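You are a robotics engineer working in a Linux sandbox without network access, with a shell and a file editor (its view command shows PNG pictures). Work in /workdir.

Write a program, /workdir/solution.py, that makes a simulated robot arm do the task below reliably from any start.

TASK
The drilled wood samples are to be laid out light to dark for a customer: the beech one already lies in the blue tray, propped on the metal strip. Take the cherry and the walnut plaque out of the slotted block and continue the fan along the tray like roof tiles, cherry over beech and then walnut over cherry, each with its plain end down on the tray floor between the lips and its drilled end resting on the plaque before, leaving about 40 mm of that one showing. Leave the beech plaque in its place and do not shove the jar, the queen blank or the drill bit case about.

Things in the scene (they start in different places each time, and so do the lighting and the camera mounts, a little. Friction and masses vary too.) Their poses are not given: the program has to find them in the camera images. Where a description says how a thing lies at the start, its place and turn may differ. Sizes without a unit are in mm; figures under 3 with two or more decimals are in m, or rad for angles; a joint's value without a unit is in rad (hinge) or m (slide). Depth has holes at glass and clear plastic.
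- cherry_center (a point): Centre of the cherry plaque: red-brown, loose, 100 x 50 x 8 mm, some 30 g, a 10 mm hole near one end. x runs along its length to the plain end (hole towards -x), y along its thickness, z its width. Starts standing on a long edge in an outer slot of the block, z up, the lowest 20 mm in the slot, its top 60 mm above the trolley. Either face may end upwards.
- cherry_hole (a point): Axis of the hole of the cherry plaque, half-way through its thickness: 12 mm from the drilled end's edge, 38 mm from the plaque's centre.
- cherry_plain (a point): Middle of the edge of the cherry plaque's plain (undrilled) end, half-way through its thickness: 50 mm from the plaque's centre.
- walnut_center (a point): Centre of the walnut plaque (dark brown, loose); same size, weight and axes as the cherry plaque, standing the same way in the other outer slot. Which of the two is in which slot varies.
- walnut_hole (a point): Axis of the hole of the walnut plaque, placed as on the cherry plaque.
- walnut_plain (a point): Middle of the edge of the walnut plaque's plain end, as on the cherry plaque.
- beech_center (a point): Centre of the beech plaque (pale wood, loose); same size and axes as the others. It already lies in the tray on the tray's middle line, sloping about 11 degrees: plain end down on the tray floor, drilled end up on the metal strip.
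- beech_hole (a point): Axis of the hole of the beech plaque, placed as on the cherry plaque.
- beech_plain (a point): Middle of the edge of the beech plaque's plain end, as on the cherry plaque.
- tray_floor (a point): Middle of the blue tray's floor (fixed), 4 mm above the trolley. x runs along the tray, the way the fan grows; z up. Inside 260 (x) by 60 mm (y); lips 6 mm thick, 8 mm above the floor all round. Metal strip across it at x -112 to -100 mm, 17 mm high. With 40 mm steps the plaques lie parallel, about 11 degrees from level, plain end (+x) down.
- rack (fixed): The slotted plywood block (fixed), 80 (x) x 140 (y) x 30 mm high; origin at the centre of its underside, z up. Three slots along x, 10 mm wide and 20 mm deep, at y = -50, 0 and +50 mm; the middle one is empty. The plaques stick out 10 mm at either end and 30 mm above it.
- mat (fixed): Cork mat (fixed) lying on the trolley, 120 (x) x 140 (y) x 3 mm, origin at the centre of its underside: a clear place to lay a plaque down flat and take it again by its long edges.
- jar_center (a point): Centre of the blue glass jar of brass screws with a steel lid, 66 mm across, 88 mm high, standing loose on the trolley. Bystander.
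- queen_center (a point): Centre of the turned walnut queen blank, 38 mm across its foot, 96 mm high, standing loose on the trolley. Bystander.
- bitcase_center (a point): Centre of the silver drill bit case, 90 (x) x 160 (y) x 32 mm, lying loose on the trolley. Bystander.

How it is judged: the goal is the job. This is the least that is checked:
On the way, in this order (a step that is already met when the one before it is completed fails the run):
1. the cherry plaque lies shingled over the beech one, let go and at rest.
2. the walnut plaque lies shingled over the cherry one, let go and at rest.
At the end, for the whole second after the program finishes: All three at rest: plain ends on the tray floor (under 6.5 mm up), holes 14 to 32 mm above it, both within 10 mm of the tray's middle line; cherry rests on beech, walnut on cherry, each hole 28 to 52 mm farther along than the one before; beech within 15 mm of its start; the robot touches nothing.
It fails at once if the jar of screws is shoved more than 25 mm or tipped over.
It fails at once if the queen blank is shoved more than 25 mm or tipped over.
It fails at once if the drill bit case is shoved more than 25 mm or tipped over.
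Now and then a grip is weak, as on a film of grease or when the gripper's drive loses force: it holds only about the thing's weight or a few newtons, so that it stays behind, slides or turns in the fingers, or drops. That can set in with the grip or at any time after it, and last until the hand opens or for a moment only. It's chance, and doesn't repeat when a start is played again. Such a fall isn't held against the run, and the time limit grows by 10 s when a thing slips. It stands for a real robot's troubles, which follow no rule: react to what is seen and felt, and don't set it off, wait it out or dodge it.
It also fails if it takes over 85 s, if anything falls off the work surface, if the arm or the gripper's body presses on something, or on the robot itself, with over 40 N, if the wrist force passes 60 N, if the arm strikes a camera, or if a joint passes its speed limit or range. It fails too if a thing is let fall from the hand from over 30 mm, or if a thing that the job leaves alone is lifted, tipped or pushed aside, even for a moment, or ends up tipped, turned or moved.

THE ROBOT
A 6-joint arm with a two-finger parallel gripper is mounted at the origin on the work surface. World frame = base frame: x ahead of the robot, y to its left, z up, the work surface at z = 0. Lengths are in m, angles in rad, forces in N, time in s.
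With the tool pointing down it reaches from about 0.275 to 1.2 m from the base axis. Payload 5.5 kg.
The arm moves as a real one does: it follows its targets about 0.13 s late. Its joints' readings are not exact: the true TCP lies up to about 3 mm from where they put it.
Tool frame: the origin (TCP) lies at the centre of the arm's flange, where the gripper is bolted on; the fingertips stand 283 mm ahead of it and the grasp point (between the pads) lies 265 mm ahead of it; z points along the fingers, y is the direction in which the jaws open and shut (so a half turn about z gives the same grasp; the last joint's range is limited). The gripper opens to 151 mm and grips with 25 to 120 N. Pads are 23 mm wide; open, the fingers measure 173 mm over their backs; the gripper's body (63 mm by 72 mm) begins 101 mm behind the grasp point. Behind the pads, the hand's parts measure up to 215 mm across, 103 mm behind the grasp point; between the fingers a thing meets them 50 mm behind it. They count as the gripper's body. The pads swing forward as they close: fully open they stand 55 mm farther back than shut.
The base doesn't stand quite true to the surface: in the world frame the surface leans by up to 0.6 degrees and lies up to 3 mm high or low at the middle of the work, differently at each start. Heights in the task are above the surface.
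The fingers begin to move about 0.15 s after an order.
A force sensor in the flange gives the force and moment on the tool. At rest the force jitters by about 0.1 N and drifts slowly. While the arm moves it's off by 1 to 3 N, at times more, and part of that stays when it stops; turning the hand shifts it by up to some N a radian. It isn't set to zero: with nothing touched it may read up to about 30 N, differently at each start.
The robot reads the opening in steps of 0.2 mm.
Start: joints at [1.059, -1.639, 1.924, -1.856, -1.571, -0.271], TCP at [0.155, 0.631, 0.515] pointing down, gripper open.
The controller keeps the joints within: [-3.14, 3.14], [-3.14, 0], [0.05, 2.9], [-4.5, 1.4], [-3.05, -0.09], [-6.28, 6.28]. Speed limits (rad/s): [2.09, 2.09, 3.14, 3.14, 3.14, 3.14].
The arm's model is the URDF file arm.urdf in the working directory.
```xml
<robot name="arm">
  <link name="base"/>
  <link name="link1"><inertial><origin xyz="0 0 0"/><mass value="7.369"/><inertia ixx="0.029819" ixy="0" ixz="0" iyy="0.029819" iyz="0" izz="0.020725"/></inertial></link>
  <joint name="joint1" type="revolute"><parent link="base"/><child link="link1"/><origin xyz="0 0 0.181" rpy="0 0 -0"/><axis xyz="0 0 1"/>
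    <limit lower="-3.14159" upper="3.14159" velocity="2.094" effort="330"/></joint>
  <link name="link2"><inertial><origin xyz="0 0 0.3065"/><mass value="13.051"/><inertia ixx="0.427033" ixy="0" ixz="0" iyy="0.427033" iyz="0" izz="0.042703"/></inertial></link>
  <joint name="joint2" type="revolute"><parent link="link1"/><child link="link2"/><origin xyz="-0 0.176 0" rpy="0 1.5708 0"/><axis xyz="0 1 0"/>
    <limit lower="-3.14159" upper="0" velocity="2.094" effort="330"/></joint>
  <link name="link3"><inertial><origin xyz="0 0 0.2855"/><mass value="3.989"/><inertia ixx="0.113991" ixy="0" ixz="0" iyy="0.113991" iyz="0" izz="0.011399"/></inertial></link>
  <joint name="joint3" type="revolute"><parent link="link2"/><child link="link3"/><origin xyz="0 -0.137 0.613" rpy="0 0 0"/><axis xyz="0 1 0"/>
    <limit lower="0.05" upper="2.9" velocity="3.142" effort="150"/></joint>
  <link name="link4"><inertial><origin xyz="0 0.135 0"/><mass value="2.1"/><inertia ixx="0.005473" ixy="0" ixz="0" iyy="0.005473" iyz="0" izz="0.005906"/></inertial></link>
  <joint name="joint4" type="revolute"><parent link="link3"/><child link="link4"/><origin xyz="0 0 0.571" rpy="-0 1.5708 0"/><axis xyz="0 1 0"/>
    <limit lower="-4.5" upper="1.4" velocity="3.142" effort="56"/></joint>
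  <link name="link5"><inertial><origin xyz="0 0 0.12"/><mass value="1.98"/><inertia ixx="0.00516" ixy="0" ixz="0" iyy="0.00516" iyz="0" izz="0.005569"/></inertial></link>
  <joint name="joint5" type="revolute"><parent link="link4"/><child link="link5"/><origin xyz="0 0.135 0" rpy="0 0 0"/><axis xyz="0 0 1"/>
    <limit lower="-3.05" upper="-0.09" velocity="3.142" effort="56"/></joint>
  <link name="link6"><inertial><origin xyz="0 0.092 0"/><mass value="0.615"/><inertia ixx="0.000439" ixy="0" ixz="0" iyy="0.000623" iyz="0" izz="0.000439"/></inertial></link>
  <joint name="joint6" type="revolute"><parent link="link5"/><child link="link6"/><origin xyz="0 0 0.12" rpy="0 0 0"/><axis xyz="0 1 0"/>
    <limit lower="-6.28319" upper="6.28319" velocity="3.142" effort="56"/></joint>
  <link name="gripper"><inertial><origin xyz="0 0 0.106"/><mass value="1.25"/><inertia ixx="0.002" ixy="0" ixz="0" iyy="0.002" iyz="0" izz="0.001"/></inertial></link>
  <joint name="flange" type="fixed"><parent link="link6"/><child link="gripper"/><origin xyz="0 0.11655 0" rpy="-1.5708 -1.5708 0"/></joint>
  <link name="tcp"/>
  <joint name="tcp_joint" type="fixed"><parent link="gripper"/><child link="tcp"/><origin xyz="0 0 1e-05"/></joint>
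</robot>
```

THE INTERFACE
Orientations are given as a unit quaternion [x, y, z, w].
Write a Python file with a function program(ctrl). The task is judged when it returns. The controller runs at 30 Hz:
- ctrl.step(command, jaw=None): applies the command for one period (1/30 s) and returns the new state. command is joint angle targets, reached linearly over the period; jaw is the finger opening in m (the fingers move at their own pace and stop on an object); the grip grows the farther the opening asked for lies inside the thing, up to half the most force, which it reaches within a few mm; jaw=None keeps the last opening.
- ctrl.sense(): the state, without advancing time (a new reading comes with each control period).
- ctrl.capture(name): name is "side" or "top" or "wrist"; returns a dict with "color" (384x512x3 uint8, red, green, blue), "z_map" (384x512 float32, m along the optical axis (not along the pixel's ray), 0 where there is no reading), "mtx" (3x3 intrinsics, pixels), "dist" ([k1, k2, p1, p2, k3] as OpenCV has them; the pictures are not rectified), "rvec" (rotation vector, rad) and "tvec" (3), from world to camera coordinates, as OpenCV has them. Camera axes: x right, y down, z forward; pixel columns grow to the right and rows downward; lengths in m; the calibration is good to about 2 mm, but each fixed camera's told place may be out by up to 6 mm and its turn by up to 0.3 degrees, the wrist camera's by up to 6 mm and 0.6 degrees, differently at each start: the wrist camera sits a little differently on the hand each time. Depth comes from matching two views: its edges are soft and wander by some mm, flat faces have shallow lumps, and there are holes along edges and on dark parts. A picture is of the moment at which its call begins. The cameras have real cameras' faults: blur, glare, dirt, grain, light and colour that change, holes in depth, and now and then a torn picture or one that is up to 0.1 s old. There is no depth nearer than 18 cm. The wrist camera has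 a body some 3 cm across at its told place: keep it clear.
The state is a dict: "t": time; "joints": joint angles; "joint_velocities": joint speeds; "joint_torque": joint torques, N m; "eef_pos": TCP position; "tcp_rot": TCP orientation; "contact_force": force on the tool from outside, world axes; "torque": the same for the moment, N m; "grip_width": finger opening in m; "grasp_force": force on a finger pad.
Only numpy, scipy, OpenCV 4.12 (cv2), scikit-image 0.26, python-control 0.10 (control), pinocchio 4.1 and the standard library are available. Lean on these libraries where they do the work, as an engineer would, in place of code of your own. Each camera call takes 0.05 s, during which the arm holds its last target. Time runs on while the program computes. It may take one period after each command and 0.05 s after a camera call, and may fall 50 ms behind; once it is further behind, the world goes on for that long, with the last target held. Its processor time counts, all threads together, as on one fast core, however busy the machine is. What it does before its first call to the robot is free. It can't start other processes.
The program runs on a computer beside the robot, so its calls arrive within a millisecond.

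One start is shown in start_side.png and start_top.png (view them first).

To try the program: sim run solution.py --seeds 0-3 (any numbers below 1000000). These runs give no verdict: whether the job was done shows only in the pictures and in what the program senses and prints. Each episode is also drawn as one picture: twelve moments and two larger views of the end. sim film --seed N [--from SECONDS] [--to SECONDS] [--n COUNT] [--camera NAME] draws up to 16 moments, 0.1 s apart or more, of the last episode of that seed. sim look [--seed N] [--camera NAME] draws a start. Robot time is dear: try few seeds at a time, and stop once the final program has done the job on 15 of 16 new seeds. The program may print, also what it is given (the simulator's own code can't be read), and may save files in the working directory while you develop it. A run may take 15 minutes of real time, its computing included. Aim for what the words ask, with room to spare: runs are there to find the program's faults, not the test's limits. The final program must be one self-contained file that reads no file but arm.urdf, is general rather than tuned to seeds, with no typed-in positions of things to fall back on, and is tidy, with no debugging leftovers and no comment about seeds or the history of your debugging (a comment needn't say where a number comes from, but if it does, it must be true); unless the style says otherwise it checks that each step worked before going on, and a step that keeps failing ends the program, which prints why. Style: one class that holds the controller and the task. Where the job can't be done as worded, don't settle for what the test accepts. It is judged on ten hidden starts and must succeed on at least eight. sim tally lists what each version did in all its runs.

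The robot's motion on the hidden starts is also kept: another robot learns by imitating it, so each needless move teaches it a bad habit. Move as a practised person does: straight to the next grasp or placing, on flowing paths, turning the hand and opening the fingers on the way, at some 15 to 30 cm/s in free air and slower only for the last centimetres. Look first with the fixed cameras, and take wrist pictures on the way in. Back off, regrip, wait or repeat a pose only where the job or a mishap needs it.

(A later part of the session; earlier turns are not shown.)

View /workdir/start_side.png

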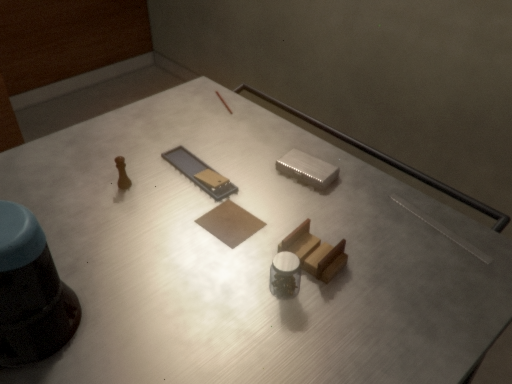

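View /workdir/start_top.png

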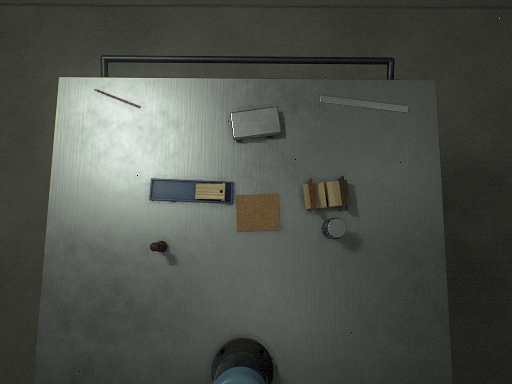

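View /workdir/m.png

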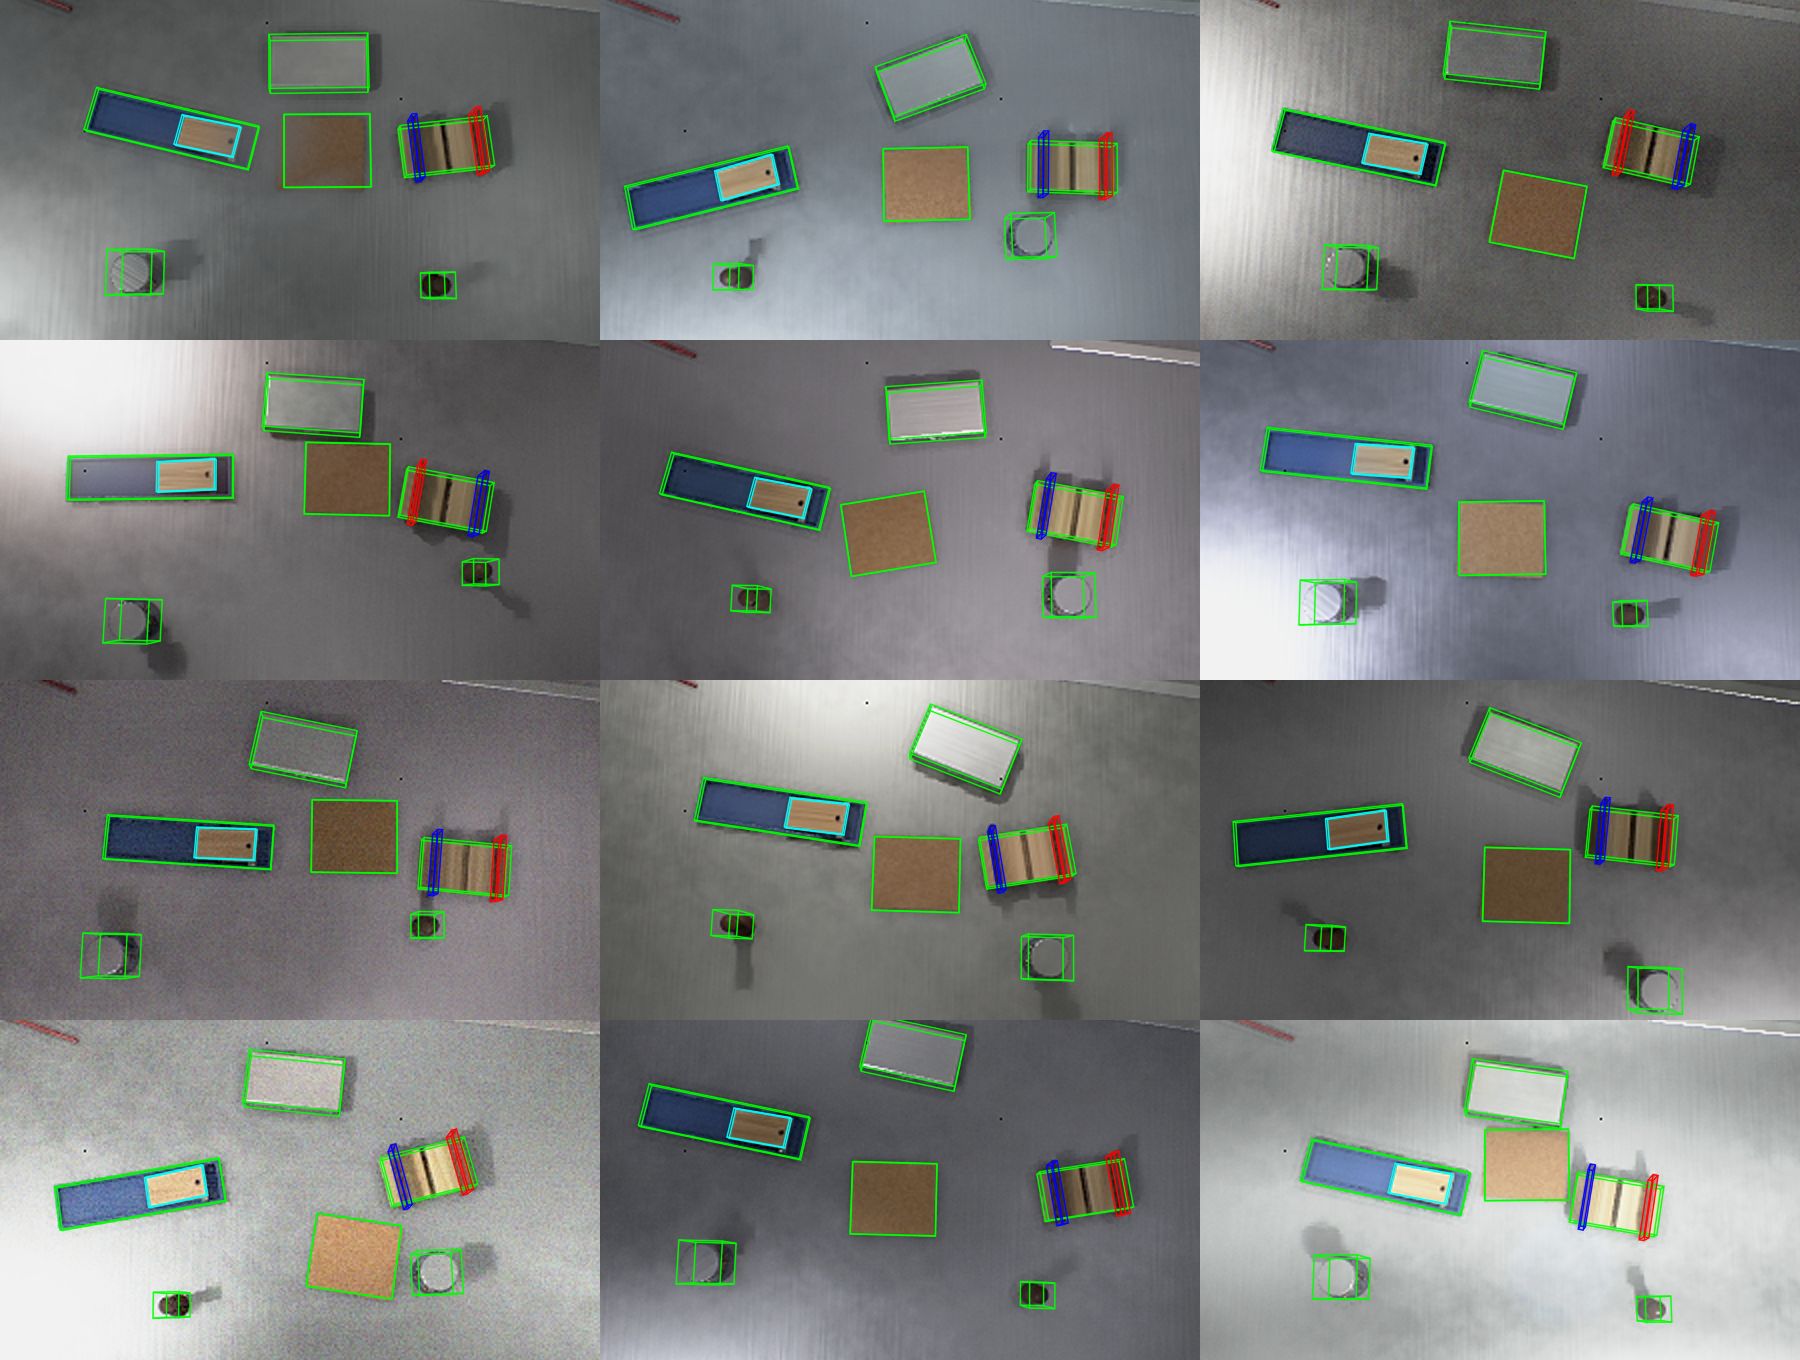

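```bash
cd /workdir; export OMP_NUM_THREADS=1 OPENBLAS_NUM_THREADS=1; cat > dev/t2.py <<'E'
from off import *
log,tr=pickle.load(open('data/ex1.pkl','rb'))
f=Fake(log[0][2],{l[1]:[l[3]] for l in log[:3]});r=Shingler(f);r.survey()
def use(l):f.state=l[2];f.shots['wrist']=[l[3]]
sh=[]
for l in log:
    if l[1]=='wrist' and l[2]['grip_width']>.03:
        use(l);r.camera_shift[:]=0;t=time.process_time();r.calibrate_wrist_camera();print(l[0],round(l[2]['grip_width'],3),r.camera_shift*1000,round(time.process_time()-t,3))
use(log[4]);r.camera_shift[:]=0;r.calibrate_wrist_camera()
T=[]
for i in (12,13,14,15,16,20,22,24,25):
    use(log[i]);v=r.look();im=big(v,3)
    for n in('walnut','cherry'):
        t=time.process_time();p=r.measure_plaque(v,r.poses_around(r.plaques[n],.015));t=time.process_time()-t
        if p is None:print(i,n,None);continue
        print(i,n,difference(p,r.plaques[n])*np.r_[[1000]*3,[57.3]*3],r.plaque_scores(v,p[None]),round(r.hole_evidence(v,p),2),round(t,3))
        draw(r,v,im,p,PLAQUE,3)
    for side in(-1,1):draw(r,v,im,v.hand @ make_pose([0, side * (v.opening / 2 + FINGER[1]),tip_ahead(v.opening) - FINGER[2]]),FINGER,3)
    T.append(im[250:850,330:1180])
cv2.imwrite('m.png',np.vstack([np.hstack([T[1],T[3]]),np.hstack([T[6],T[8]])]))
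E
python dev/t2.py
```

View /workdir/m.png

```text
start 0.151 [4.71 3.15 1.74] 0.043
in 0.139 [4.37 3.32 2.34] 0.024
in 0.114 [4.33 3.55 1.19] 0.025
in 0.114 [4.29 3.6  1.55] 0.023
in 0.114 [4.19 3.46 2.83] 0.021
in 0.114 [4.2  3.42 3.38] 0.022
in 0.114 [4.23 3.41 2.9 ] 0.022
in 0.114 [4.23 3.4  2.72] 0.024
in 0.114 [4.13 3.56 3.28] 0.023
in 0.114 [4.11 3.44 4.99] 0.025
in 0.114 [4.14 3.52 3.84] 0.021
in 0.114 [4.15 3.4  3.33] 0.024
in 0.114 [4.21 3.45 3.28] 0.025
pre1 0.114 [4.17 3.5  3.1 ] 0.027
pre1 0.114 [4.14 3.46 2.74] 0.025
in2 0.114 [4.21 3.41 2.79] 0.024
in2 0.114 [4.15 3.47 2.81] 0.022
in2 0.114 [4.17 3.48 4.13] 0.022
in2 0.114 [4.28 3.43 4.16] 0.021
in2 0.114 [4.21 3.41 3.07] 0.021
in2 0.114 [4.27 3.39 2.41] 0.022
pre2 0.114 [4.24 3.46 2.87] 0.022
pre2 0.114 [4.34 3.4  2.83] 0.021
front151 0.151 [4.54 3.28 1.53] 0.019
front125 0.125 [4.28 3.37 2.32] 0.021
front112 0.112 [4.3  3.48 1.15] 0.021
front100 0.1 [4.29 3.43 4.31] 0.02
front65 0.065 [4.24 3.35 5.14] 0.021
front50 0.05 [4.31 3.19 5.66] 0.02
edge 0.112 [4.02 3.59 1.44] 0.025
12 walnut [  2.9  -10.51   0.44  -0.27  -0.13  -0.06] [0.61] 0.63 0.012
12 cherry [  4.3  -10.69   2.5    0.85  -0.3   -0.44] [0.5] 0.8 0.01
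13 walnut [  3.26 -10.53   0.23   0.49  -0.25   0.31] [0.63] 0.67 0.011
13 cherry [  4.63 -10.34   0.82   0.8    0.33  -0.  ] [0.62] 0.85 0.011
14 walnut [  2.93 -10.33   2.27   1.67   1.37   0.26] [0.61] 0.57 0.011
14 cherry [  4.85 -10.27   1.01   0.47   0.2    0.19] [0.59] 0.83 0.01
15 walnut [  3.4  -10.21   0.48   0.95  -0.33   0.12] [0.65] 0.64 0.012
15 cherry [  4.82 -10.47   1.06   0.32   0.1    0.12] [0.61] 0.83 0.011
16 walnut [  3.41 -10.24   0.5    0.76  -0.2    0.19] [0.65] 0.67 0.011
16 cherry [  4.87 -10.27   1.11   0.82   0.36   0.24] [0.61] 0.79 0.011
20 walnut [  3.35 -10.32   0.39   0.77  -0.24   0.37] [0.64] 0.67 0.011
20 cherry [  4.84 -10.3    1.49   0.52  -0.19   0.09] [0.61] 0.7 0.01
22 walnut [  3.11 -10.2    0.66   0.61   0.13   0.18] [0.62] 0.7 0.012
22 cherry [  4.68 -10.42   1.57   0.36  -0.06  -0.13] [0.57] 0.9 0.009
24 walnut [  2.81 -10.2    5.83   0.62   0.91   0.16] [0.62] 0.49 0.01
24 cherry [  4.47 -10.23  -0.56   0.55   1.01   0.18] [0.6] 0.47 0.01
25 walnut [  3.02 -10.22   3.77   0.79  -0.2    0.18] [0.66] 0.68 0.011
25 cherry [  4.46 -10.26  -0.99  -0.1    0.06   0.24] [0.59] 0.43 0.01
```

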